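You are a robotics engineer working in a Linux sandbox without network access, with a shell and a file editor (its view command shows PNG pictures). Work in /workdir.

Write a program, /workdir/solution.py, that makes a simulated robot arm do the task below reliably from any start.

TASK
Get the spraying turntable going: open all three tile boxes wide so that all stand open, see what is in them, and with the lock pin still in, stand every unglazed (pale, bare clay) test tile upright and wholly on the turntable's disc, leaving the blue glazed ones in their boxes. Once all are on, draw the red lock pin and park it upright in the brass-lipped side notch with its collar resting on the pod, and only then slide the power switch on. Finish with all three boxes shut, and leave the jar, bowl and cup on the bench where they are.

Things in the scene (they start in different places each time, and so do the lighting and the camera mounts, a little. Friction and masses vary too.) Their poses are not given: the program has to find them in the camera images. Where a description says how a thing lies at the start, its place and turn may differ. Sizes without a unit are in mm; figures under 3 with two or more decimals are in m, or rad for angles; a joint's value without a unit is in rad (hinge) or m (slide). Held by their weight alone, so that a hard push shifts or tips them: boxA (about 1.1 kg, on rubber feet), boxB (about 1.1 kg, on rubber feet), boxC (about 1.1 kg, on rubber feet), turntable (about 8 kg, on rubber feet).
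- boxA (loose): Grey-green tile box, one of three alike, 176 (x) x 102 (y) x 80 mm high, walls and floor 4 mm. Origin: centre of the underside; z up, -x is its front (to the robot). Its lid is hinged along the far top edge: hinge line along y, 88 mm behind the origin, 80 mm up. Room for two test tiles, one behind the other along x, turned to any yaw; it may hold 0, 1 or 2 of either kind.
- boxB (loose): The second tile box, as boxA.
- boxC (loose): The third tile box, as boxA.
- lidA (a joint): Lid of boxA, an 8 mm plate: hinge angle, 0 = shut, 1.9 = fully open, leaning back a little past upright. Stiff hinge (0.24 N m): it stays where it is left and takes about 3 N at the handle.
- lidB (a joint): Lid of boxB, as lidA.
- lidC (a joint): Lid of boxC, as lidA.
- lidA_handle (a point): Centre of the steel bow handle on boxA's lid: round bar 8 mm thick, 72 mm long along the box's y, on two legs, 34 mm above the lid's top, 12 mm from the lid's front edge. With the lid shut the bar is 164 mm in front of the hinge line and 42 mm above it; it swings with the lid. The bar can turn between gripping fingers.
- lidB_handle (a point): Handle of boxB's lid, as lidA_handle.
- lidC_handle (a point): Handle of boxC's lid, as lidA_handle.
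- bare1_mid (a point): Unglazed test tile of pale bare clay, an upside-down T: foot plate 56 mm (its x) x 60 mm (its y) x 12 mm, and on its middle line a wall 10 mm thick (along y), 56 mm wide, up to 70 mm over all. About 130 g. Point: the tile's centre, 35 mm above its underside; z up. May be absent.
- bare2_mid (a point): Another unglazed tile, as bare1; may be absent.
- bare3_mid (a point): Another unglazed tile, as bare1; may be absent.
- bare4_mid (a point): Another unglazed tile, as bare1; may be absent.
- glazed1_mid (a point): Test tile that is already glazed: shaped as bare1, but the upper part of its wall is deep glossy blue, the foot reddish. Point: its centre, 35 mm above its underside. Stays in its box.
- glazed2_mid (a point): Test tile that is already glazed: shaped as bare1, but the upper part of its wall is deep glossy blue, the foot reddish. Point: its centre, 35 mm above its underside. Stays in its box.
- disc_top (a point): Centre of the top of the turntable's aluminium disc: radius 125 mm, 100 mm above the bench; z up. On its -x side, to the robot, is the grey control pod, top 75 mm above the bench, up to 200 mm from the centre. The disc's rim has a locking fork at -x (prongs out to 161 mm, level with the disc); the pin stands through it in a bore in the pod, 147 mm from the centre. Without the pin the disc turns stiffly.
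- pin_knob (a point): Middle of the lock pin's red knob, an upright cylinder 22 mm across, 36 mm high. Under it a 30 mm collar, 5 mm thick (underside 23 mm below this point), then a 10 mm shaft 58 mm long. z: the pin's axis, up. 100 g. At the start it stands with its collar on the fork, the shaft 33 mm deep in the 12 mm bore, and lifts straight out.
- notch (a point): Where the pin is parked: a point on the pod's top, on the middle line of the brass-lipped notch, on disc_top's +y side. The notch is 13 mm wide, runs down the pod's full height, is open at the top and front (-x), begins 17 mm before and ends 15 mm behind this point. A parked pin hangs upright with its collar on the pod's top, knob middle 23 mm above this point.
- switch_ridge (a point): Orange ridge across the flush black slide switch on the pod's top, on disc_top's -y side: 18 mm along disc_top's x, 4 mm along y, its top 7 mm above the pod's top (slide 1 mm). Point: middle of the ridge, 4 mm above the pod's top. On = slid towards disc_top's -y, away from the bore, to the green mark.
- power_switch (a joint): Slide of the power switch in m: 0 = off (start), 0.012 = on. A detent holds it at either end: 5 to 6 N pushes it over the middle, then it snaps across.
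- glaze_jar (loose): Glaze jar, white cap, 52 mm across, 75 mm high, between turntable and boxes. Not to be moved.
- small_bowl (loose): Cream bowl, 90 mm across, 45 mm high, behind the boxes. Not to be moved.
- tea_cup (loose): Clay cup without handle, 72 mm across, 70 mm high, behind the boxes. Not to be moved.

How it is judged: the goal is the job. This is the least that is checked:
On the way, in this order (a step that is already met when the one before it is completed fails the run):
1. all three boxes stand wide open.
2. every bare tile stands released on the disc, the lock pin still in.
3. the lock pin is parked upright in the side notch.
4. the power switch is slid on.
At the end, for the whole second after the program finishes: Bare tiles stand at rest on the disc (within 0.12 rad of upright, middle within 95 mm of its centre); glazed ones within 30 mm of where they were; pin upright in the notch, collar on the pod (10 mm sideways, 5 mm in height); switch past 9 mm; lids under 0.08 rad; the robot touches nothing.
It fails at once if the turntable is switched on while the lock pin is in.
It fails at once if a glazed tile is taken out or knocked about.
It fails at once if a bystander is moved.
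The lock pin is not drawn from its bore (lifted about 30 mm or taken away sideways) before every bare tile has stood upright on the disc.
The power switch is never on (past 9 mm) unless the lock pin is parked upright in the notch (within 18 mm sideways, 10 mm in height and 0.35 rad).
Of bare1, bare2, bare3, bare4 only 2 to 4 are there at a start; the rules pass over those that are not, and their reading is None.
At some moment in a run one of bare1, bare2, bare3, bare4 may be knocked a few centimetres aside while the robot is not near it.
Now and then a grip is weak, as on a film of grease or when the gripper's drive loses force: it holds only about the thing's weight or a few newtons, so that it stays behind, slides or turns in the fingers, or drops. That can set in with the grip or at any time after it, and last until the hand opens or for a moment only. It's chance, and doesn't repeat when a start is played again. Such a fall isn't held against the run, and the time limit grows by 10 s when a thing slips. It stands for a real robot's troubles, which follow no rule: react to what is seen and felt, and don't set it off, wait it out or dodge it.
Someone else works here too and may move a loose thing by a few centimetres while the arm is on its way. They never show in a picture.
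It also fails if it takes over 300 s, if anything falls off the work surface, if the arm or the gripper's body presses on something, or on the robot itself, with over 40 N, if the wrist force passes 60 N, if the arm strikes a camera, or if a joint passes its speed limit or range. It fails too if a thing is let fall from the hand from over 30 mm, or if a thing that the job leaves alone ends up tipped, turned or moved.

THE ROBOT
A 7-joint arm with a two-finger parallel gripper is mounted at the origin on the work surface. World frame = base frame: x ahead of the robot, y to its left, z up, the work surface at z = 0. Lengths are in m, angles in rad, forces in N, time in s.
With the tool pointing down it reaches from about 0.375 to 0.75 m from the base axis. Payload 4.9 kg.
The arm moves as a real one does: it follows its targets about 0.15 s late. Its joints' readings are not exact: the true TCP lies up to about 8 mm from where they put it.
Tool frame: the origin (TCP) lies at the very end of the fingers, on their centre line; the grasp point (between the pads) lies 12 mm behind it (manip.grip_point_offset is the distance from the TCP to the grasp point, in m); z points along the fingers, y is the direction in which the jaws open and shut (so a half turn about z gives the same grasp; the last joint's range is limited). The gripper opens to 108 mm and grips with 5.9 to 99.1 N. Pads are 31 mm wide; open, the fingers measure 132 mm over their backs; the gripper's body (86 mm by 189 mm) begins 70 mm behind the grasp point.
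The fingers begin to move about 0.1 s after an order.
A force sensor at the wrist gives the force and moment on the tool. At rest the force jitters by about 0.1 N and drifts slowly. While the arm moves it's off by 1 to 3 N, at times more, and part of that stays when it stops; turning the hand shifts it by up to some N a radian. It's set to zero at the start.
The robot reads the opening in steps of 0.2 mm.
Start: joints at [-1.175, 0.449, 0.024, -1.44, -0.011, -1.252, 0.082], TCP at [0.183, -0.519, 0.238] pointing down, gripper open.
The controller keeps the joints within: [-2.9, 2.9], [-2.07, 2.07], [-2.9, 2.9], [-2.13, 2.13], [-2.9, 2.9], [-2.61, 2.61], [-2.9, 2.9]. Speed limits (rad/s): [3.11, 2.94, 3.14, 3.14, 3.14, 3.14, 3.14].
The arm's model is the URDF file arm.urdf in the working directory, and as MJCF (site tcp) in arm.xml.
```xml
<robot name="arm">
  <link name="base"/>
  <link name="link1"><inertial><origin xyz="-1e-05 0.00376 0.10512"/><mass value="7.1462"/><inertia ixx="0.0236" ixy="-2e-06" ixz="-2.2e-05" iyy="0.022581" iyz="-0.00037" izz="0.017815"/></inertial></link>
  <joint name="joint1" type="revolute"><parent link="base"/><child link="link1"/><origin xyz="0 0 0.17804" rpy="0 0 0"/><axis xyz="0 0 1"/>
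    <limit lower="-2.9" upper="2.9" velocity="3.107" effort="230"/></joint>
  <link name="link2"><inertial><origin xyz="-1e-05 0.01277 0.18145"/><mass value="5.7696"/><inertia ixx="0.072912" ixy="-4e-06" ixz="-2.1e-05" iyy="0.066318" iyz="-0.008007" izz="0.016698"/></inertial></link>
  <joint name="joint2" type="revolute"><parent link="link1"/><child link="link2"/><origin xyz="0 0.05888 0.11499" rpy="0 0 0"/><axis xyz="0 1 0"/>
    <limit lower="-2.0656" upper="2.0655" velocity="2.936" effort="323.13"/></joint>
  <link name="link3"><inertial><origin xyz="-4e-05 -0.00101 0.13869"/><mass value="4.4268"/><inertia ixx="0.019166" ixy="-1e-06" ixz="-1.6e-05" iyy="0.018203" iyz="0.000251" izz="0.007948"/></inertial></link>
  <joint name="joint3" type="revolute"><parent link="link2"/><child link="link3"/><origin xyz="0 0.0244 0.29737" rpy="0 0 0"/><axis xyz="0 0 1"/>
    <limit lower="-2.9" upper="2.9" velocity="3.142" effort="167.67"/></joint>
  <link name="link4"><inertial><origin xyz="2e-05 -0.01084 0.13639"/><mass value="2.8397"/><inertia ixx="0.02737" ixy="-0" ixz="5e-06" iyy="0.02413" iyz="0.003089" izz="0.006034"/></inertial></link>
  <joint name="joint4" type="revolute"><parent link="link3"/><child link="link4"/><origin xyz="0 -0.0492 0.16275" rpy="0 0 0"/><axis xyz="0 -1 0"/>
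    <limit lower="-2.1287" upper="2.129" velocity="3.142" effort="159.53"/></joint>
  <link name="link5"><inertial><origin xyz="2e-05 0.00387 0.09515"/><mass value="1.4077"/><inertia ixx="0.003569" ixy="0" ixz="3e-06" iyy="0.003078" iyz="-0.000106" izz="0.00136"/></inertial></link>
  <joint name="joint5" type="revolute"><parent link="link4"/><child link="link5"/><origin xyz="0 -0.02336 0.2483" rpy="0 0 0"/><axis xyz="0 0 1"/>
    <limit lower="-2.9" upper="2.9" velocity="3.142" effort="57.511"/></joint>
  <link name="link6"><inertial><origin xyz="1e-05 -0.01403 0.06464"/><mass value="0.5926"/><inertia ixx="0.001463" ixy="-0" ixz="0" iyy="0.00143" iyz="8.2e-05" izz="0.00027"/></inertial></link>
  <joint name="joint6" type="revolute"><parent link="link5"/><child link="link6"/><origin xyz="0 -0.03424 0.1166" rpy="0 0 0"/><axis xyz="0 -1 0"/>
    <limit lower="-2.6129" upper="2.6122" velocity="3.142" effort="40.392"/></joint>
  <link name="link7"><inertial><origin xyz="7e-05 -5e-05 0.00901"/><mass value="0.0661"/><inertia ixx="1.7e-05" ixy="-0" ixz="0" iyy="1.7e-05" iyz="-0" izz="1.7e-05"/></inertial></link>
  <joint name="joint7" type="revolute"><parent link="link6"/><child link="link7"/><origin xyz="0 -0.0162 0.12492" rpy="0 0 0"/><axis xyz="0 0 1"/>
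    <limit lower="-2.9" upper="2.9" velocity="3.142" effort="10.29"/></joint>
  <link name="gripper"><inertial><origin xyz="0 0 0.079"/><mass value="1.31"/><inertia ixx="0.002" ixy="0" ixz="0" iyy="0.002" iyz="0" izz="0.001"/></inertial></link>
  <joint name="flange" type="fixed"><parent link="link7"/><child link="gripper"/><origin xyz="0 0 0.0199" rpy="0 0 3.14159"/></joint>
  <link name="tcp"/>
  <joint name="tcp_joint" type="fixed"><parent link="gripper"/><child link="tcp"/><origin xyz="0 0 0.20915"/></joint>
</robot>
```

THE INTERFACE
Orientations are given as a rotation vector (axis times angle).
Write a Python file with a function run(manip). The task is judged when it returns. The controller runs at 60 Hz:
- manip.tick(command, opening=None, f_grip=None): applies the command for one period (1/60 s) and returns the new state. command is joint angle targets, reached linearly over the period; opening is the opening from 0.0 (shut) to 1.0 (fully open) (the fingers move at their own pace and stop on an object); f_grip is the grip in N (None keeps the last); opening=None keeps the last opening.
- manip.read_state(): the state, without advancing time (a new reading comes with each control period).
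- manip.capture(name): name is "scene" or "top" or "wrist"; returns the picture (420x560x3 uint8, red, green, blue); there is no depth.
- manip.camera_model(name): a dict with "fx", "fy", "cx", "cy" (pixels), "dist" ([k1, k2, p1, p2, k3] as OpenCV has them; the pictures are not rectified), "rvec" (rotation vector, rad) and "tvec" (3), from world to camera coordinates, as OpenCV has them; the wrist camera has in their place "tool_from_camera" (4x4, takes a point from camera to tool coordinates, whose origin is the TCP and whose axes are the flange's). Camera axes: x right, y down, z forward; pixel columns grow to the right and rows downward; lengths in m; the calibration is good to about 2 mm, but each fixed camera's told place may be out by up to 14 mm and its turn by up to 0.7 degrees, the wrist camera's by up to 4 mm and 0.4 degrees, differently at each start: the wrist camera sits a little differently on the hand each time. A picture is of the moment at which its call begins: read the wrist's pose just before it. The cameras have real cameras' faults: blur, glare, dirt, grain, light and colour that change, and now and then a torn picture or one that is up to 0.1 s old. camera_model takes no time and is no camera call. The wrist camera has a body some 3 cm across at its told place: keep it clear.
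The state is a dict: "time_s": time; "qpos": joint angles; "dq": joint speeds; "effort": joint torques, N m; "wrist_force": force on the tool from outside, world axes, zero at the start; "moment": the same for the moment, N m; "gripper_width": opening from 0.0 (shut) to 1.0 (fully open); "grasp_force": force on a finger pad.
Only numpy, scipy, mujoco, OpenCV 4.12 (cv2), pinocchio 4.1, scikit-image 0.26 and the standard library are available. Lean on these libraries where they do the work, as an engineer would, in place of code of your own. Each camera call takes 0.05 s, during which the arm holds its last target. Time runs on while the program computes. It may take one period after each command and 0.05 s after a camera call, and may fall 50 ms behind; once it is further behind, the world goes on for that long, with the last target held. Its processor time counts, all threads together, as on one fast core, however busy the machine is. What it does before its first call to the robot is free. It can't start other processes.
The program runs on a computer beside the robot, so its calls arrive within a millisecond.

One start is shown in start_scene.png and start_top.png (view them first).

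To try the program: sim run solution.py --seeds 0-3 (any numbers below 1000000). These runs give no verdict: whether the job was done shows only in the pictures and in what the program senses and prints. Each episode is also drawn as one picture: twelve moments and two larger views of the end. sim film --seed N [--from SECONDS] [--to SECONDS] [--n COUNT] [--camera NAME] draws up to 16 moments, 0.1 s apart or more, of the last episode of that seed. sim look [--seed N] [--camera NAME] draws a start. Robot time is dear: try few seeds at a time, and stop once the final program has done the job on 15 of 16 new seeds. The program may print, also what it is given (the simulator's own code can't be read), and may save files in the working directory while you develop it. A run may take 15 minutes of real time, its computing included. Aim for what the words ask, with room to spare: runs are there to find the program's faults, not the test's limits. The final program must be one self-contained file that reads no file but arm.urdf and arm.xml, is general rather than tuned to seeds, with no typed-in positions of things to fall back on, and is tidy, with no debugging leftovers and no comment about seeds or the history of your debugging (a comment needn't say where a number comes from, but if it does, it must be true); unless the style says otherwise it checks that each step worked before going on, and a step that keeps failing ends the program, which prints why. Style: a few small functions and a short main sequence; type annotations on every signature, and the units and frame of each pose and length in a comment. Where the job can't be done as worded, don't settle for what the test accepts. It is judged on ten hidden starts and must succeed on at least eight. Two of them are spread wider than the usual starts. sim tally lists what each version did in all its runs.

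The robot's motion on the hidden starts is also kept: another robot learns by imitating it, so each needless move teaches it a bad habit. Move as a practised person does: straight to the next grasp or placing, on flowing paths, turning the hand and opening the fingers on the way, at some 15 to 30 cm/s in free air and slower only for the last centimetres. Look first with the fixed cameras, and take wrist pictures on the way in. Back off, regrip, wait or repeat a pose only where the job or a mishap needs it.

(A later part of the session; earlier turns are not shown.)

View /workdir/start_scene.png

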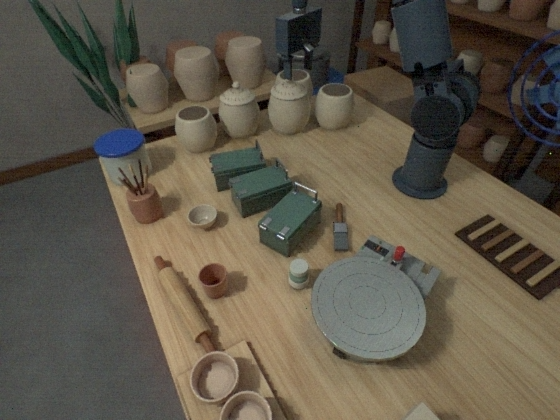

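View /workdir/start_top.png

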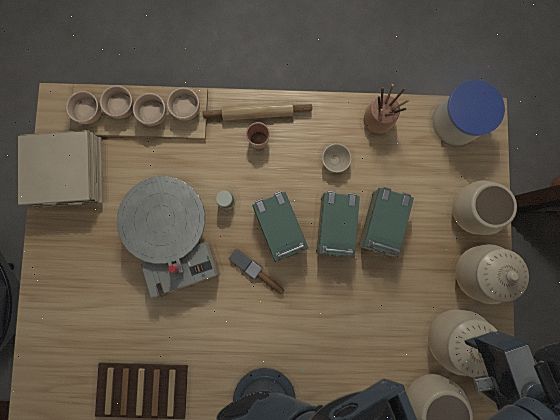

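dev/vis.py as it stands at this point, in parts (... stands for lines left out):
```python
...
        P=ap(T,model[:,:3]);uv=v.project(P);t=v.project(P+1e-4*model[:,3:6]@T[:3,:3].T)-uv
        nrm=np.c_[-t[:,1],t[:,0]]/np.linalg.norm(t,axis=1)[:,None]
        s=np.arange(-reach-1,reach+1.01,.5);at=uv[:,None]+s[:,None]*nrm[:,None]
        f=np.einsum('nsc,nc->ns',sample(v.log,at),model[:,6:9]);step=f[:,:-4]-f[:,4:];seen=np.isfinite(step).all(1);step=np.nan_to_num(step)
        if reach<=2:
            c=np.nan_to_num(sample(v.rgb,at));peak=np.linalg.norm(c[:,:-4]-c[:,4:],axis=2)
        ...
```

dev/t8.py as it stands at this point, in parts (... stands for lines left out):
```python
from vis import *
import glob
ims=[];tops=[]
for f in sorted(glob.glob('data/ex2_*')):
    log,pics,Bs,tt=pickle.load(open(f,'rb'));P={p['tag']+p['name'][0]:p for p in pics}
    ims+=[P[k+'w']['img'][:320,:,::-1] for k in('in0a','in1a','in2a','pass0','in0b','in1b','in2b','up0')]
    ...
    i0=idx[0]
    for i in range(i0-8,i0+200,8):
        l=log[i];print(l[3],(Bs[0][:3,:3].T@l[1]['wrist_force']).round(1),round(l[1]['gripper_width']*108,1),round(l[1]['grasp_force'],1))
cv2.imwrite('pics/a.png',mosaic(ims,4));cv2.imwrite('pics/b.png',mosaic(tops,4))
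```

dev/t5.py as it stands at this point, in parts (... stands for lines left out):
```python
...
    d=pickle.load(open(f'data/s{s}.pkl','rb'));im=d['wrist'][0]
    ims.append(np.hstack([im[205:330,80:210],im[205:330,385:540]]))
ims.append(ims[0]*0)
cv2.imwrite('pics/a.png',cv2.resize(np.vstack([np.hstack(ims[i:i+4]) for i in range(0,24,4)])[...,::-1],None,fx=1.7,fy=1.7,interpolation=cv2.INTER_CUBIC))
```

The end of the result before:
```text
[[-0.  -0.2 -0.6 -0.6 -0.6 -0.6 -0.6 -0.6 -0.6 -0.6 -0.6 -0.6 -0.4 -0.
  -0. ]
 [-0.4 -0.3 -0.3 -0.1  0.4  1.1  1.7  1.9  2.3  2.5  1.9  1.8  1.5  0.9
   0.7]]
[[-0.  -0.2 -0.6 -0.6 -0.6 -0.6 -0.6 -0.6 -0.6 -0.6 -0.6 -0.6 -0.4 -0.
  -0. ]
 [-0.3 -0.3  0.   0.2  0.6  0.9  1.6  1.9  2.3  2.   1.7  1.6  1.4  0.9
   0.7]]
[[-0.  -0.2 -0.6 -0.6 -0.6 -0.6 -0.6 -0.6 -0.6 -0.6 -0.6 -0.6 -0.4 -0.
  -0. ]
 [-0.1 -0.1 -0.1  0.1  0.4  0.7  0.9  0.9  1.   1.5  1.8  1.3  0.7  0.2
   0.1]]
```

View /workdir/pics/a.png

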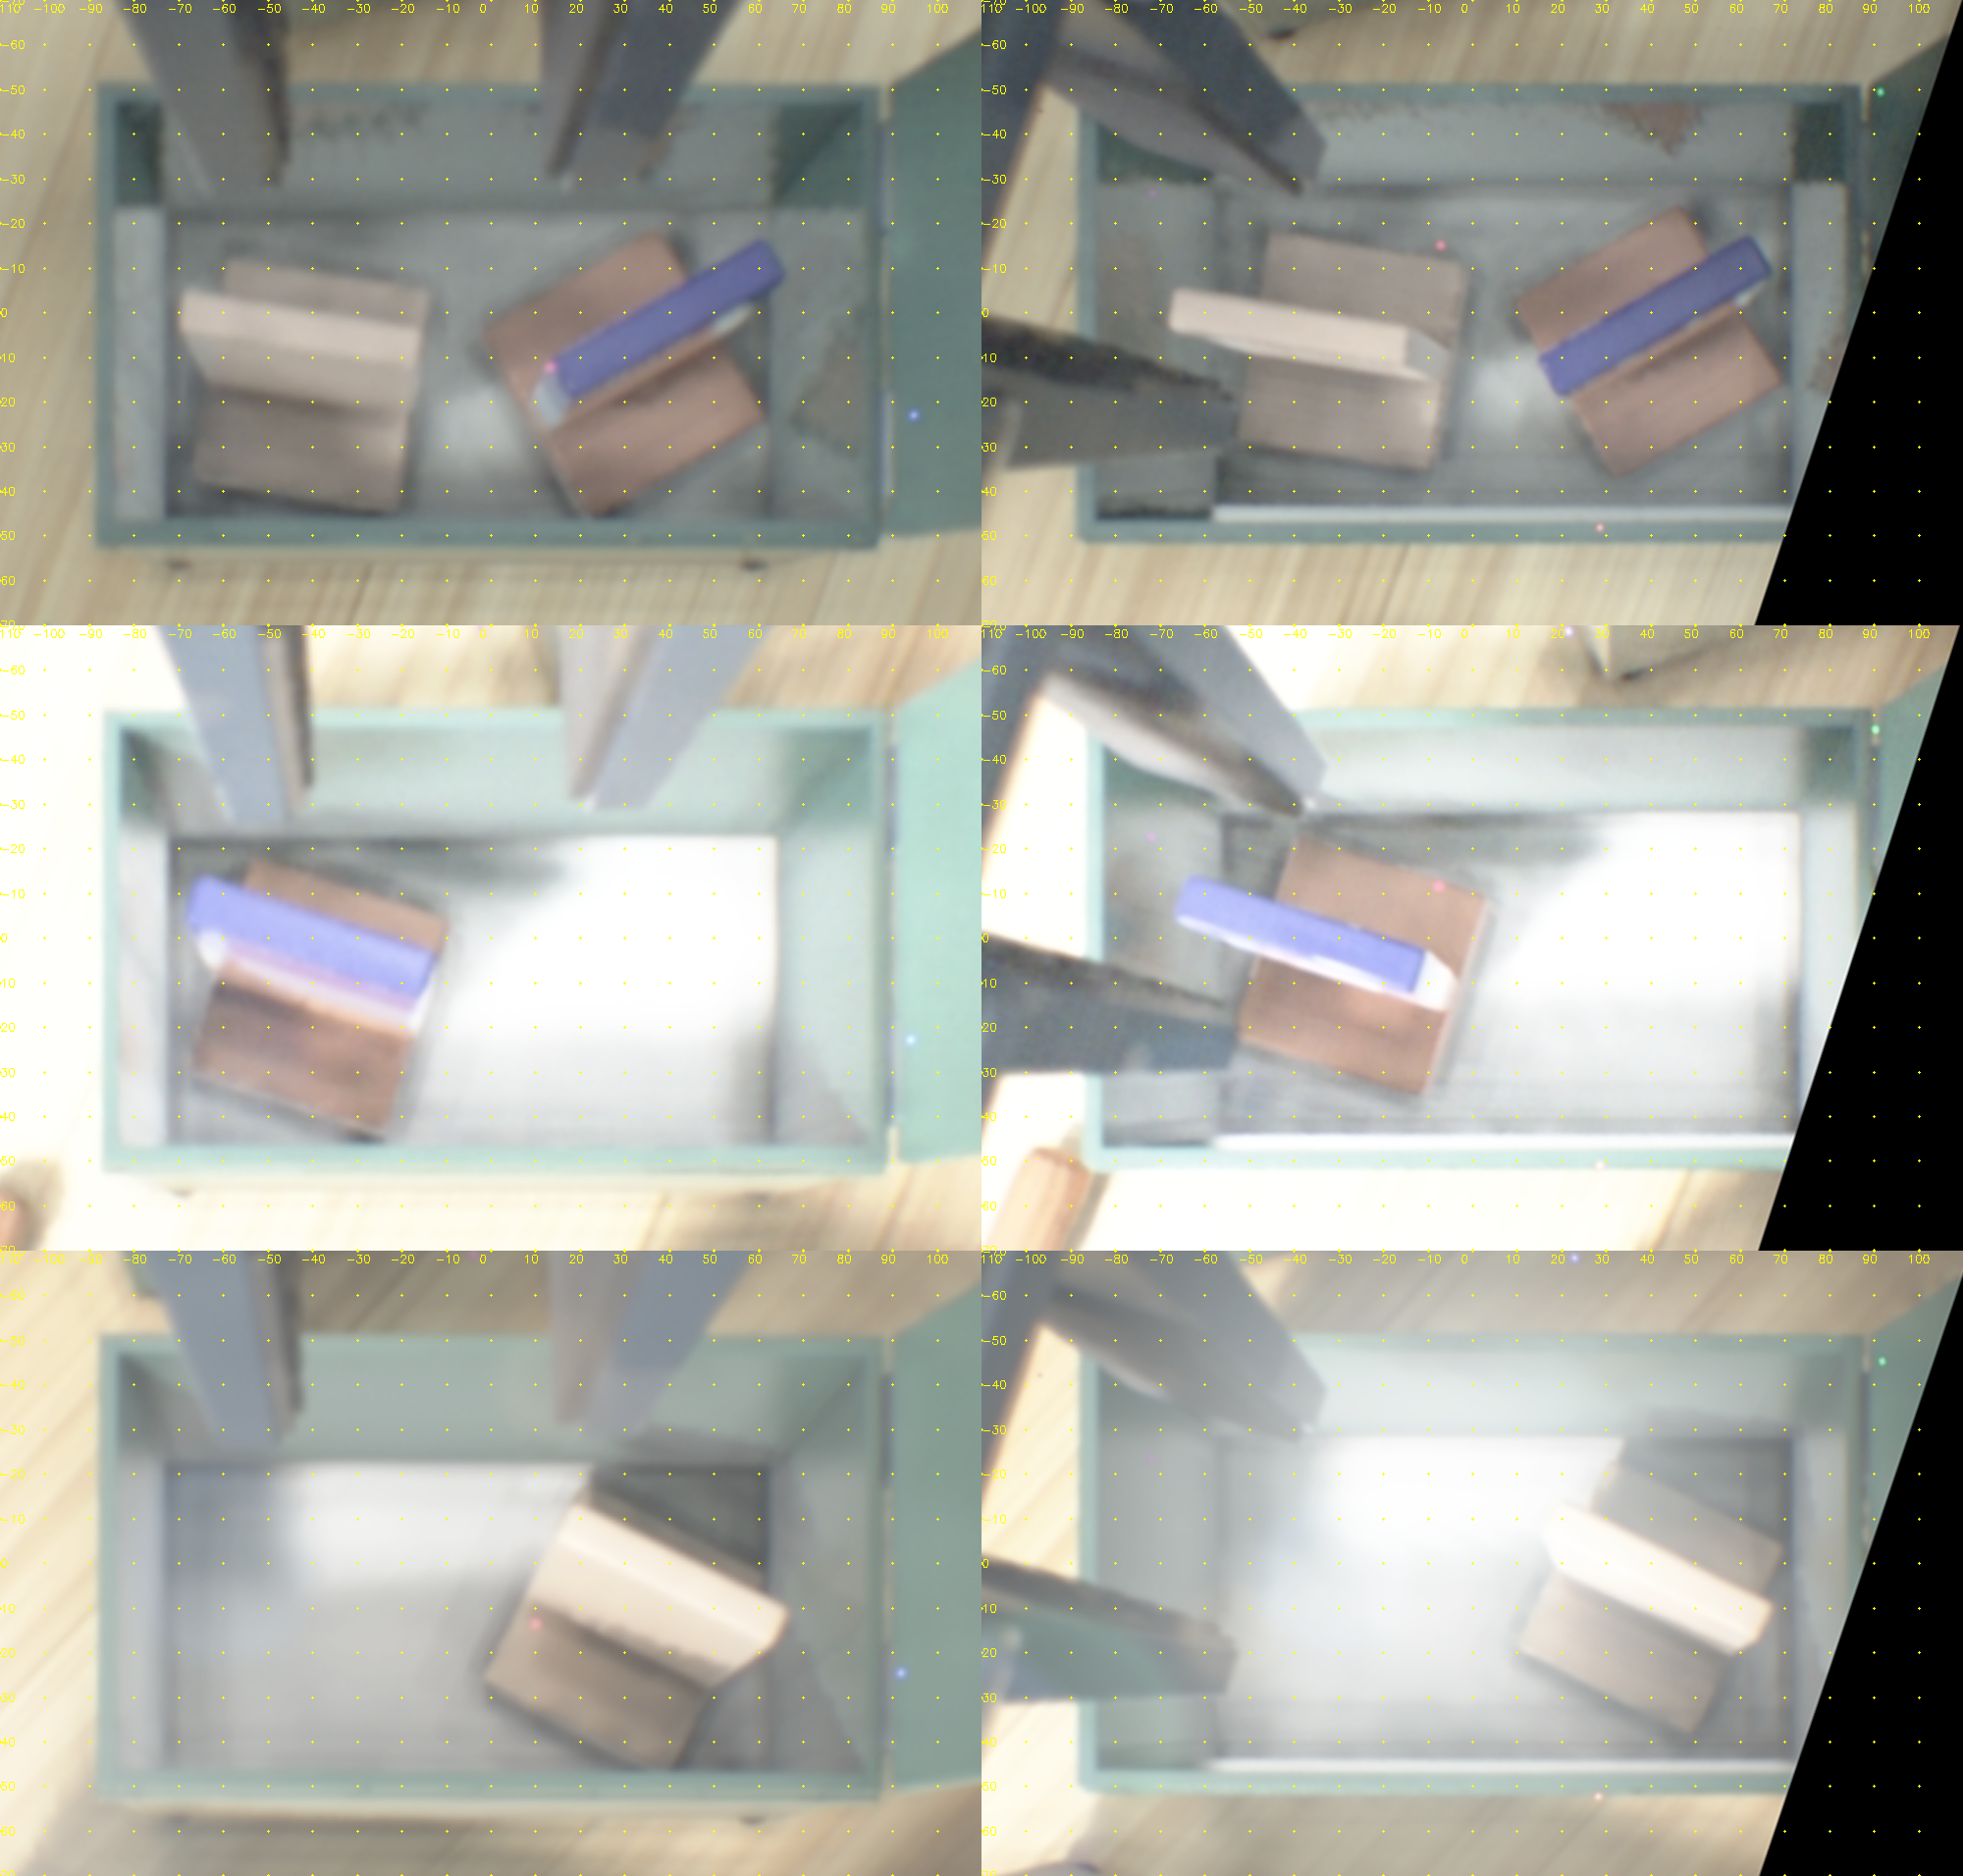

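```bash
cd /workdir; mkdir -p src; cat > src/a_head.py <<'E'
"""Open the tile boxes, load the bare tiles on the turntable, park its lock pin, switch on, shut the boxes.

Lengths are in m, angles in rad, forces in N, times in s. A pose is a 4x4 matrix that takes points from a
thing's own frame to the world (the arm's base frame, as its joint readings give it) unless a comment says
otherwise. The frames of box, turntable and tool are those of the task; a tile's origin is under its foot.
"""
from __future__ import annotations

import itertools
from collections import deque
from dataclasses import dataclass, field
from typing import Any, Callable, Iterable, Sequence

import cv2
import mujoco
import numpy as np
from numpy.lib.stride_tricks import sliding_window_view
from scipy.spatial.transform import Rotation

Array = np.ndarray
Vector = Sequence[float] | Array

PERIOD = 1 / 60  # s
STROKE = 0.108  # m between the pads when fully open
TRIES = 4  # of any one step


class StepFailed(Exception):
    """A step of the job keeps failing; the message says which."""


# ---------------------------------------------------------------- geometry

def pose(position: Vector = (0, 0, 0), spin: Vector = (0, 0, 0)) -> Array:
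    """Pose from a position (m) and a rotation vector (rad), both in the parent frame."""
    result = np.eye(4)
    result[:3, :3] = cv2.Rodrigues(np.array(spin, float))[0]
    result[:3, 3] = position
    return result


def pointing_down(position: Vector, yaw: float) -> Array:
    """Tool pose at `position` (m, parent frame) with the fingers down and the camera towards `yaw`."""
    return pose(position, (0, 0, yaw)) @ np.diag([1.0, -1.0, -1.0, 1.0])


def place(frame: Array, points: Vector) -> Array:
    """Points (m) taken from the frame whose pose is `frame` to its parent."""
    return np.asarray(points) @ frame[:3, :3].T + frame[:3, 3]


def inverse(frame: Array) -> Array:
    return np.linalg.inv(frame)


def nudged(frame: Array, shift: Vector, turn: float = 0.0) -> Array:
    """The pose moved by `shift` (m, parent frame) and turned about the vertical through its origin."""
    result = pose(spin=(0, 0, turn)) @ frame
    result[:3, 3] = frame[:3, 3] + shift
    return result


def yaw_of(frame: Array) -> float:
    return float(np.arctan2(frame[1, 0], frame[0, 0]))


def wrap(angle: float | Array, period: float = 2 * np.pi) -> float | Array:
    return (angle + period / 2) % period - period / 2


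def apart(a: Array, b: Array) -> float:
    """Distance (m) between the origins of two poses."""
    return float(np.linalg.norm(a[:3, 3] - b[:3, 3]))


def corners(low: Vector, high: Vector) -> Array:
    """The eight corners (m) of a block that lies along its frame's axes."""
    return np.array(list(itertools.product(*zip(low, high))), float)


def circle(centre: Vector, radius: float, count: int) -> Array:
    """Points (m, frame of `centre`) on a level circle, anticlockwise."""
    angles = np.arange(count) * 2 * np.pi / count
    return np.asarray(centre) + radius * np.c_[np.cos(angles), np.sin(angles), np.zeros(count)]


E
cat > src/b_vision.py <<'E'
# ---------------------------------------------------------------- fitting edge models to pictures
# A model has one row per edge point: place (m) and direction in the thing's frame, then the contrast: weights
# on log(red, green, blue) that give about 1 more on the edge's left, seen from the camera, than on its right.

GREEN = np.array([-6.0, 6.0, 0.0])
WARM = np.array([7.0, -2.0, -5.0])
LIGHT = np.array([1.5, 1.5, 1.5])
BLUE = np.array([-1.5, -1.5, 3.0])


class View:
    """A picture without lens distortion, as log colours that are NaN where the hand is in the way."""

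    def __init__(self, picture: Array, lens: Array, camera: Array) -> None:
        """`lens` is the 3x3 camera matrix (pixels) and `camera` the camera's pose in the world."""
        self.log = cv2.log(cv2.GaussianBlur(picture.astype(np.float32), (3, 3), 0.6) + 10)
        self.matrix = lens @ inverse(camera)[:3]
        self.eye = camera[:3, 3]

    def pixels(self, points: Array) -> Array:
        """Pixel coordinates of points (m, world)."""
        rays = points @ self.matrix[:, :3].T + self.matrix[:, 3]
        return rays[..., :2] / rays[..., 2:]

    def colours(self, pixels: Array) -> Array:
        """Log colours at a two-dimensional array of pixel coordinates."""
        return cv2.remap(self.log, pixels.astype(np.float32), None, cv2.INTER_LINEAR, borderValue=(np.nan,) * 3)

    def masked(self, points: Array, keep: bool = False) -> View:
        """A copy without, or with only, what is seen within the outline of `points` (m, world)."""
        mask = np.full(self.log.shape[:2], keep, np.uint8)
        cv2.fillConvexPoly(mask, cv2.convexHull(np.rint(self.pixels(points)).astype(np.int32)), int(not keep))
        result = copy.copy(self)
        result.log = cv2.copyTo(np.full_like(self.log, np.nan), mask, self.log.copy())
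        return result

    def eye_in(self, frame: Array) -> Array:
        """The camera's place (m) in the frame whose world pose is given."""
        return place(inverse(frame), self.eye)


def edges(path: Vector, contrast: Array, step: float = 0.006, closed: bool = False) -> Array:
    """Model of the line through the points `path` (m), with a row about every `step` m."""
    path = np.array(path, float)
    rows = []
    for start, end in zip(path, np.roll(path, -1, axis=0) if closed else path[1:]):
        length = np.linalg.norm(end - start)
        count = max(1, round(length / step))
        points = start + np.outer((np.arange(count) + 0.5) / count, end - start)
        rows.append(np.c_[points, np.tile(np.r_[(end - start) / length, contrast], (count, 1))])
    return np.vstack(rows)


def patch(low: Vector, high: Vector, z: float, contrast: Array, step: float = 0.006) -> Array:
    """Model of a level rectangle between the (x, y) corners `low` and `high` at height `z` (m)."""
    path = [(low[0], low[1], z), (high[0], low[1], z), (high[0], high[1], z), (low[0], high[1], z)]
    return edges(path, contrast, step, closed=True)


def outline(points: Array, eye: Array, contrast: Array, step: float = 0.006) -> Array:
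    """Model of the convex body with corners `points` as seen from `eye` above it (m, the same frame)."""
    flat = (points - eye)[:, :2] / (eye[2] - points[:, 2:])
    model = edges(points[cv2.convexHull(flat.astype(np.float32), returnPoints=False)[:, 0]], contrast, step, True)
    return model[np.abs(model[:, 5]) < 0.99]


def search(view: View, model: Array, guess: Array, span: Vector, turns: Vector, cell: float) -> tuple[Array, float]:
    """Best upright pose, and its score from 0 to 1, on a grid of `cell` m within +-`span` (m, along x and y)
    of the pose `guess`, for each of the `turns` about its z."""
    eye, reach = view.eye_in(guess), np.rint(np.array(span) / cell).astype(int)
    layers, layer = np.unique(np.c_[model[:, 2].round(2), model[:, 6:]], axis=0, return_inverse=True)
    sides = []
    for turn in turns:
        ends = place(pose(spin=(0, 0, turn)), np.stack([model[:, :3], model[:, :3] + 1e-3 * model[:, 3:6]]))
        here, ahead = eye[:2] + (ends[..., :2] - eye[:2]) * (layers[layer, :1] - eye[2]) / (ends[..., 2:] - eye[2])
        left = (ahead - here)[:, ::-1] * (-1, 1)
        left *= 1.2 * cell / np.linalg.norm(left, axis=1, keepdims=True)
        sides.append([here + left, here - left])
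    low = np.min(sides, axis=(0, 1, 2))
    cells = np.rint((np.array(sides) - low) / cell).astype(int)
    rows, columns = cells.max(axis=(0, 1, 2)) + 2 * reach + 1
    x, y = low - reach * cell
    planes = {z: cv2.warpPerspective(
        view.log, view.matrix @ guess @ [[0, cell, x], [cell, 0, y], [0, 0, z], [0, 0, 1]], (int(columns), int(rows)),
        flags=cv2.INTER_LINEAR | cv2.WARP_INVERSE_MAP, borderValue=(np.nan,) * 3) for z in set(layers[:, 0])}
    maps = np.array([cv2.transform(planes[z], np.array([contrast])) for z, *contrast in layers])
    windows = sliding_window_view(maps, tuple(2 * reach + 1), axis=(1, 2))
    scores = np.array([np.fmax(np.minimum(windows[layer, *left.T] - windows[layer, *right.T], 1), 0).mean(axis=0)
                       for left, right in cells])
    best, *shift = np.unravel_index(scores.argmax(), scores.shape)
    return guess @ pose(np.r_[(shift - reach) * cell, 0], (0, 0, turns[best])), float(scores.max())


def edge_profiles(view: View, model: Array, frame: Array, reach: int) -> tuple[Array, Array, Array]:
    """Pixels and normals of a model at the pose `frame`, and each point's contrast at half-pixel steps along
    its normal within +-`reach` pixels."""
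    pixels = view.pixels(place(frame, model[:, :3]))
    normals = (view.pixels(place(frame, model[:, :3] + 1e-4 * model[:, 3:6])) - pixels)[:, ::-1] * (-1, 1)
    normals /= np.linalg.norm(normals, axis=1, keepdims=True)
    across = np.arange(-reach - 1.5, reach + 1.6, 0.5)[:, None]
    values = np.einsum("nsc,nc->ns", view.colours(pixels[:, None] + across * normals[:, None]), model[:, 6:])
    return pixels, normals, values[:, :-6] - values[:, 6:]


def refine(view: View, model: Array, frame: Array, height_known: bool = False,
           reaches: Iterable[int] = (5, 3, 3, 2)) -> tuple[Array, float]:
    """The pose `frame` adjusted in place and yaw until the model lies on the picture's edges, and the share
    of the visible edge points that then agree."""
    damping = np.diag([1e4, 1e4, 1e12 if height_known else 1e4, 1e2])
    for reach in reaches:
        pixels, normals, steps = edge_profiles(view, model, frame, reach)
        seen = np.isfinite(steps).all(axis=1)
        steps = np.nan_to_num(steps) * seen[:, None]
        peak = np.clip(steps.argmax(axis=1), 1, 4 * reach - 1)
        before, top, after = (steps[np.arange(len(peak)), peak + i] for i in (-1, 0, 1))
        between = np.clip((after - before) / np.maximum(2 * (2 * top - before - after), 1e-6), -1, 1)
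        offsets = (peak + between) / 2 - reach
        moved = [view.pixels(place(nudged(frame, d[:3], d[3]), model[:, :3])) for d in 1e-4 * np.eye(4)]
        jacobian = ((moved - pixels) * normals).sum(axis=2).T / 1e-4
        change = np.zeros(4)
        for _ in range(4):
            weights = np.clip(1.5 * top, 0, 1) / (1 + ((offsets - jacobian @ change) / (0.35 * reach)) ** 2)
            weighted = jacobian.T * weights
            change = np.linalg.solve(weighted @ jacobian + damping, weighted @ offsets)
        frame = nudged(frame, change[:3], change[3])
    agree = (np.abs(offsets - jacobian @ change) < 1.3) & (top > 0.25)
    return frame, float(agree.sum() / max(seen.sum(), len(model) / 2))


E
sed -i 's/^import itertools/import copy\nimport itertools/' src/a_head.py
cat > src/c_things.py <<'E'
# ---------------------------------------------------------------- what the things look like

HINGE = np.array([0.088, 0.0, 0.080])  # m, box frame
BAR = np.array([-0.164, 0.0, 0.042])  # m, lid frame (origin on the hinge, axes those of the box when shut)
LID = (-0.176, -0.051, 0.0), (0.0, 0.051, 0.008)  # m, lid frame: opposite corners of the plate
FLOOR = 0.004  # m, box frame
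FOOT = (-0.028, -0.030, 0.0), (0.028, 0.030, 0.012)  # m, tile frame
WALL = (-0.028, -0.005, 0.012), (0.028, 0.005, 0.070)  # m, tile frame


def lid_frame(angle: float) -> Array:
    """Pose of the lid in the box frame."""
    return pose(HINGE, (0, angle, 0))


def finger_model(gap: float) -> Array:
    """The fingertips (m, tool frame) with the pads `gap` m apart, as measured in wrist pictures."""
    lines = ([(0.0155, 0.0117, -0.04), (0.0155, 0.0102, -0.002)], 0.004), \
            ([(0.0155, 0.0095, 0.0), (0.0155, 0.0045, 0.0)], 0.001), \
            ([(0.0125, 0.0, -0.001), (-0.0125, 0.0, -0.001)], 0.0025)
    return np.vstack([edges(((np.array(line) + (0, gap / 2, 0)) * (1, side, 1))[::side], -LIGHT, step)
                      for line, step in lines for side in (-1, 1)])


def lid_model(angle: float, eye: Array) -> Array:
    """A lid and its handle (box frame) seen from `eye` (m, box frame)."""
    lid = lid_frame(angle)
    plate = place(lid, corners(*LID))
    if angle < 0.03:
        plate = np.vstack([plate, plate - (0, 0, 0.013)])
    parts = [outline(plate, eye, GREEN, 0.008)]
    bar = place(lid, BAR)
    side = np.cross((0, 1, 0), eye - bar)
    side *= 0.004 / np.linalg.norm(side)
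    contrast = -GREEN if angle < 0.7 else 0.5 * (GREEN - LIGHT)
    parts += [edges([bar + s * (side - (0, 0.028, 0)), bar + s * (side + (0, 0.028, 0))], contrast) for s in (-1, 1)]
    if angle < 1.0:
        for low, high in (0.021, 0.0395), (-0.0395, -0.021):
            strap = [(-0.002, high, 0.009), (-0.0295, high, 0.009), (-0.0295, low, 0.009), (-0.002, low, 0.009)]
            parts.append(edges(place(lid, strap), -GREEN))
    return np.vstack(parts)


def box_model(angle: float, eye: Array) -> Array:
    """A box (its own frame) with its lid at `angle`, seen from `eye` (m, box frame)."""
    lid = lid_model(angle, eye)
    if angle < 1.3:
        return lid
    rim = outline(corners((-0.088, -0.051, 0.067), (0.088, 0.051, 0.080)), eye, GREEN, 0.008)
    opening = patch((-0.084, -0.047), (0.084, 0.047), 0.080, -GREEN, 0.012)
    return np.vstack([lid[lid[:, 2] > 0.1], rim[rim[:, 0] < 0.087], opening])


def tile_model(top: Array, eye: Array | None = None) -> Array:
    """An upright tile (its own frame) whose top has the contrast `top`, from `eye` (m, tile frame) if known."""
    crest = patch(WALL[0][:2], WALL[1][:2], WALL[1][2], top, 0.005)
    if eye is None:
        return np.vstack([crest, patch(FOOT[0][:2], FOOT[1][:2], 0.007, WARM, 0.007)])
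    return np.vstack([crest, outline(corners(*FOOT), eye, WARM, 0.005)])


E
cat > dev/dbg.py <<'E'
import sys,pickle,glob,time,numpy as np,cv2
np.set_printoptions(precision=2,suppress=True,linewidth=200)
def load(parts='abc'):
    import types
    m=types.ModuleType('sol');sys.modules['sol']=m
    exec(compile(''.join(open(f).read() for f in sorted(glob.glob('/workdir/src/*.py')) if f.split('/')[-1][0] in parts),'sol','exec'),m.__dict__);return m
def lens(m): return np.array([[m['fx'],0,m['cx']],[0,m['fy'],m['cy']],[0,0,1]])
def mkview(S,p):
    im=cv2.undistort(cv2.medianBlur(p['img'],3),lens(p['mod']),p['mod']['dist']);v=S.View(im,lens(p['mod']),p['cam']);v.img=im
    if p['tool'] is not None:
        g=p['gap']
        for sg in(-1,1): v=v.masked(S.place(p['tool'],S.corners((-.017,sg*(g/2-.001),-.09),(.017,sg*(g/2+.013),.001))))
        v=v.masked(S.place(p['tool'],S.corners((-.06,-.2,-.1),(.023,.2,-.078))))
    return v
def canvas(v,k=2): return cv2.resize(((v.img[...,::-1]/255.)**.8*255).astype('u1'),None,fx=k,fy=k,interpolation=cv2.INTER_CUBIC)
def draw(S,im,v,model,T,c=(0,255,255),k=2):
    for p in v.pixels(S.place(T,model[:,:3])):
        if np.abs(p).max()<3000: cv2.circle(im,tuple(np.rint(((p+.5)*k-.5)*16).astype(int).tolist()),14,c,-1,cv2.LINE_AA,4)
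    return im
def mosaic(ims,n):
    ims=list(ims)
    while len(ims)%n: ims.append(ims[0]*0)
    return np.vstack([np.hstack(ims[i:i+n]) for i in range(0,len(ims),n)])
def xyzy(T): return [round(float(x),1) for x in np.r_[T[:3,3]*1e3,np.degrees(np.arctan2(T[1,0],T[0,0]))]]
E
cat > dev/t10.py <<'E'
from dbg import *
S=load();ims=[];tims=[]
for f in sorted(glob.glob('data/ex2_*')):
    log,pics,Bs,tt=pickle.load(open(f,'rb'));P={p['tag']+p['name'][0]:p for p in pics}
    for key,k in [('in0aw',0),('in1aw',1),('in2aw',2),('in0bw',0),('in1bw',1),('in2bw',2),('pass0w',0),('pass1w',1),('up0w',0),('at2t',0),('at2t',1),('in0t',2)]:
        v=mkview(S,P[key]);top=key[-1]=='t';t0=time.process_time()
        M=S.box_model(1.87,v.eye_in(Bs[k]));B,sc=S.search(v,M,Bs[k],(.05,.05),np.arange(-3,4)*.05,.003 if top else .002)
        M=S.box_model(1.87,v.eye_in(B));B,q=S.refine(v,M,B,top);t1=time.process_time()
        kk=6 if top else 2;im=canvas(v,kk);draw(S,im,v,M,B,k=kk)
        s=f'{key:7s} {str(xyzy(np.linalg.inv(Bs[k])@B)):28s} {sc:.2f} {q:.2f} '
        vi=v.masked(S.place(B,S.corners((-.085,-.048,.08),(.085,.048,.08))),True)
        for x in(-.03,.03):
            res=[S.search(vi,S.tile_model(c),B@S.pose((x,0,.004)),(.03,.018),np.arange(18)*np.pi/18,.0025 if top else .002) for c in(S.LIGHT,S.BLUE)]
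            j=int(res[1][1]>res[0][1]);T=res[j][0];M=S.tile_model((S.LIGHT,S.BLUE)[j],v.eye_in(T));T,q=S.refine(vi,M,T,True,(3,2,2) if top else (5,3,3,2))
            X,Y=np.meshgrid(np.linspace(-.024,.024,9),[-.002,0,.002]);c=np.nanmedian(vi.colours(v.pixels(S.place(T,np.dstack([X,Y,X*0+.07])))),(0,1))
            s+=f'| {res[0][1]:.2f} {res[1][1]:.2f} q{q:.2f} b{c[2]-c[0]:5.2f} {str(xyzy(np.linalg.inv(B)@T)):26s}';draw(S,im,v,M,T,(0,0,255) if j else (0,255,0),kk)
        print(s,'%.3f %.3f'%(t1-t0,time.process_time()-t1))
        c=(v.pixels(S.place(B,[.04,0,.08]))*kk).astype(int);im=cv2.getRectSubPix(im,(540,500),(float(c[0]),float(c[1])));ims.append(im)
cv2.imwrite('pics/a.png',mosaic(ims[12:24],4));cv2.imwrite('pics/b.png',mosaic(ims[24:],4))
E
python3 dev/t10.py 2>&1 | grep -v -i warn
```

View /workdir/pics/b.png

```text
in0aw   [-0.2, 0.6, 0.4, 0.5]        0.43 0.74 | 0.23 0.16 q0.23 b 0.04 [-4.0, 14.6, 4.0, 75.3]   | 0.71 0.42 q0.76 b-0.15 [42.0, 1.5, 4.0, 72.6]     0.037 0.055
in1aw   [-0.5, 0.4, 0.8, 0.2]        0.46 0.69 | 0.83 0.44 q0.76 b-0.14 [-42.6, 2.6, 4.0, 9.2]    | 0.63 0.96 q0.79 b 0.49 [41.6, -0.3, 4.0, 149.7]   0.043 0.059
in2aw   [-0.6, 0.2, 1.1, -0.2]       0.45 0.68 | 0.30 0.17 q0.16 b 0.05 [0.1, -19.9, 4.0, 0.2]    | 0.73 0.92 q0.87 b 0.60 [42.5, 1.3, 4.0, 123.8]    0.038 0.045
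in0bw   [0.5, 0.9, 1.9, 0.1]         0.26 0.71 | 0.22 0.11 q0.17 b 0.04 [3.0, -0.7, 4.0, 71.9]    | 0.78 0.48 q0.53 b-0.14 [40.4, 2.4, 4.0, 73.7]     0.036 0.043
in1bw   [0.3, 0.5, 2.0, 0.0]         0.29 0.70 | 0.86 0.44 q0.74 b-0.15 [-43.4, 2.7, 4.0, 9.7]    | 0.53 0.93 q0.79 b 0.45 [40.6, -0.4, 4.0, 149.9]   0.036 0.054
in2bw   [0.1, 0.6, 2.4, -0.0]        0.29 0.69 | 0.27 0.16 q0.17 b-0.04 [-1.7, 14.0, 4.0, 1.5]    | 0.70 0.93 q0.78 b 0.55 [41.8, 1.1, 4.0, 122.5]    0.042 0.063
pass0w  [-2.1, -0.3, -1.1, -0.5]     0.49 0.58 | 0.18 0.08 q0.15 b 0.04 [-49.7, 6.7, 4.0, 88.9]   | 0.68 0.33 q0.55 b-0.14 [43.0, 3.0, 4.0, 74.4]     0.037 0.056
pass1w  [-1.8, -0.6, 0.2, -0.5]      0.48 0.63 | 0.72 0.35 q0.84 b-0.14 [-43.0, 2.4, 4.0, 9.5]    | 0.58 0.85 q0.77 b 0.48 [42.4, 1.2, 4.0, 149.4]    0.044 0.053
up0w    [-1.3, 1.0, 1.4, 0.3]        0.47 0.74 | 0.20 0.14 q0.25 b 0.06 [-0.9, -14.1, 4.0, 1.9]   | 0.70 0.42 q0.69 b-0.14 [41.7, 1.8, 4.0, 74.4]     0.039 0.049
at2t    [-20.9, 5.4, -0.0, -0.1]     0.56 0.69 | 0.18 0.11 q0.33 b-0.17 [5.6, 13.3, 4.0, 72.8]    | 0.75 0.38 q0.97 b-0.15 [42.1, -0.1, 4.0, 70.7]    0.019 0.086
at2t    [-16.2, 8.9, -0.0, -0.4]     0.50 0.68 | 0.70 0.38 q0.96 b-0.15 [-42.9, 3.6, 4.0, 9.8]    | 0.54 0.89 q0.97 b 0.40 [41.2, 0.5, 4.0, 150.1]    0.017 0.066
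in0t    [-10.6, 12.7, -0.0, -0.7]    0.61 0.76 | 0.25 0.13 q0.31 b 0.02 [4.5, -20.4, 4.0, 119.5]  | 0.57 0.90 q0.96 b 0.51 [42.9, 3.1, 4.0, 124.5]    0.016 0.056
in0aw   [-1.1, -1.4, -4.0, -0.2]     0.38 0.61 | 0.54 0.71 q0.58 b 0.34 [-40.7, -2.6, 4.0, 26.1]  | 0.31 0.20 q0.28 b 0.00 [56.0, -20.0, 4.0, -0.4]   0.036 0.045
in1aw   [0.9, -0.9, -1.1, 0.0]       0.45 0.71 | 0.68 0.81 q0.57 b 0.40 [-42.2, -1.5, 4.0, 17.4]  | 0.31 0.20 q0.23 b 0.00 [54.6, -19.1, 4.0, 0.4]    0.033 0.046
in2aw   [-2.1, -0.3, -1.2, -0.1]     0.40 0.69 | 0.63 0.45 q0.69 b 0.00 [-42.0, -1.5, 4.0, 21.1]  | 0.50 0.35 q0.30 b-0.00 [43.2, 1.6, 4.0, 147.1]    0.032 0.040
in0bw   [1.5, 0.8, 2.7, -0.7]        0.20 0.64 | 0.67 0.73 q0.45 b 0.31 [-43.4, -3.8, 4.0, 26.5]  | 0.18 0.17 q0.11 b 0.00 [0.5, 14.5, 4.0, 112.7]    0.032 0.042
in1bw   [2.6, 0.4, 2.6, -0.1]        0.25 0.71 | 0.80 0.87 q0.47 b 0.43 [-42.8, -2.5, 4.0, 18.7]  | 0.26 0.25 q0.22 b 0.01 [2.5, -12.8, 4.0, -1.0]    0.031 0.043
in2bw   [0.8, 0.9, 2.7, -0.2]        0.24 0.69 | 0.62 0.41 q0.64 b 0.00 [-42.1, -1.6, 4.0, 20.2]  | 0.50 0.36 q0.42 b 0.00 [41.6, 0.4, 4.0, 148.0]    0.032 0.042
pass0w  [-1.0, -0.2, 0.6, -0.9]      0.36 0.65 | 0.54 0.73 q0.48 b 0.37 [-42.9, -3.8, 4.0, 24.3]  | 0.21 0.16 q0.17 b 0.02 [8.6, -17.9, 4.0, -3.2]    0.028 0.046
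pass1w  [-0.6, 0.6, -0.1, -0.1]      0.58 0.59 | 0.68 0.89 q0.62 b 0.49 [-43.0, -1.8, 4.0, 17.8]  | 0.26 0.24 q0.21 b 0.00 [10.5, 12.6, 4.0, 106.1]   0.029 0.039
up0w    [-1.5, 1.7, 1.8, -0.7]       0.36 0.68 | 0.53 0.58 q0.60 b 0.53 [-42.0, -2.5, 4.0, 23.3]  | 0.31 0.28 q0.20 b 0.06 [1.8, 17.9, 4.0, 26.0]     0.031 0.041
at2t    [4.7, -1.7, -0.0, -0.8]      0.58 0.74 | 0.50 0.67 q0.90 b 0.33 [-42.6, -3.7, 4.0, 23.3]  | 0.27 0.16 q0.25 b-0.03 [56.4, -2.8, 4.0, 89.7]    0.015 0.068
at2t    [7.9, -1.3, 0.0, -0.5]       0.58 0.83 | 0.57 0.84 q0.88 b 0.43 [-41.5, -1.2, 4.0, 17.9]  | 0.29 0.21 q0.25 b-0.02 [15.6, -14.6, 4.0, 136.7]  0.016 0.056
in0t    [9.3, -4.0, 0.0, -0.8]       0.59 0.77 | 0.71 0.30 q0.92 b-0.20 [-42.1, -1.6, 4.0, 20.4]  | 0.77 0.37 q0.93 b-0.21 [43.2, -0.5, 4.0, 147.3]   0.016 0.052
in0aw   [0.3, -0.3, -0.1, -0.1]      0.43 0.63 | 0.71 0.42 q0.75 b-0.10 [-42.2, 2.2, 4.0, 55.9]   | 0.27 0.14 q0.25 b-0.01 [54.2, -18.8, 4.0, 0.9]    0.033 0.040
in1aw   [0.1, -0.2, -0.6, 0.0]       0.45 0.61 | 0.27 0.12 q0.16 b-0.01 [-20.9, -19.3, 4.0, 0.5]  | 0.68 0.41 q0.77 b-0.13 [42.2, 1.0, 4.0, 26.6]     0.037 0.051
in2aw   [-0.0, -0.6, -1.2, 0.0]      0.42 0.66 | 0.51 0.70 q0.66 b 0.49 [-42.7, 1.0, 4.0, 155.8]  | 0.57 0.80 q0.67 b 0.52 [41.9, 3.5, 4.0, 143.9]    0.047 0.086
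in0bw   [1.2, 0.1, 2.5, 0.1]         0.30 0.62 | 0.74 0.44 q0.79 b-0.07 [-42.8, 2.0, 4.0, 56.0]   | 0.23 0.17 q0.32 b-0.01 [52.5, -15.2, 4.0, 1.4]    0.070 0.076
in1bw   [0.8, 0.5, 2.4, 0.0]         0.25 0.59 | 0.11 0.08 q0.06 b-0.00 [-1.1, -12.7, 4.0, 10.9]  | 0.52 0.29 q0.54 b-0.06 [40.8, 0.5, 4.0, 26.2]     0.054 0.081
in2bw   [0.1, 0.3, 2.1, -0.1]        0.29 0.64 | 0.55 0.75 q0.57 b 0.51 [-41.4, -0.6, 4.0, 156.6] | 0.60 0.84 q0.71 b 0.50 [41.4, 2.4, 4.0, 143.1]    0.027 0.027
pass0w  [-0.5, -0.7, -0.5, -0.5]     0.49 0.56 | 0.74 0.35 q0.79 b-0.16 [-42.6, 2.2, 4.0, 56.1]   | 0.19 0.08 q0.15 b-0.01 [55.7, -17.4, 4.0, -179.7] 0.019 0.026
pass1w  [-0.2, -0.3, 0.4, -0.5]      0.53 0.59 | 0.23 0.10 q0.17 b-0.01 [-11.2, -18.0, 4.0, -0.3] | 0.58 0.37 q0.68 b-0.10 [42.1, 1.5, 4.0, 27.3]     0.019 0.030
up0w    [-0.9, -0.4, -1.0, -0.2]     0.49 0.64 | 0.80 0.40 q0.61 b-0.22 [-42.4, 1.5, 4.0, 55.9]   | 0.24 0.13 q0.25 b-0.20 [0.1, -2.2, 4.0, 53.8]     0.021 0.026
at2t    [8.1, 6.1, 0.0, -0.8]        0.60 0.75 | 0.65 0.34 q0.83 b-0.24 [-42.5, 2.3, 4.0, 55.4]   | 0.21 0.14 q0.46 b-0.07 [49.6, -8.0, 4.0, 73.7]    0.010 0.054
at2t    [11.7, 4.5, 0.0, -0.7]       0.62 0.85 | 0.23 0.11 q0.41 b-0.07 [7.6, -10.8, 4.0, 15.6]   | 0.67 0.35 q0.75 b-0.24 [43.2, 2.0, 4.0, 27.3]     0.009 0.036
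in0t    [14.6, 1.9, 0.0, -0.8]       0.65 0.81 | 0.59 0.80 q0.94 b 0.39 [-43.7, 0.6, 4.0, 156.8]  | 0.66 0.83 q0.89 b 0.40 [42.5, 3.4, 4.0, 143.2]    0.010 0.042
```

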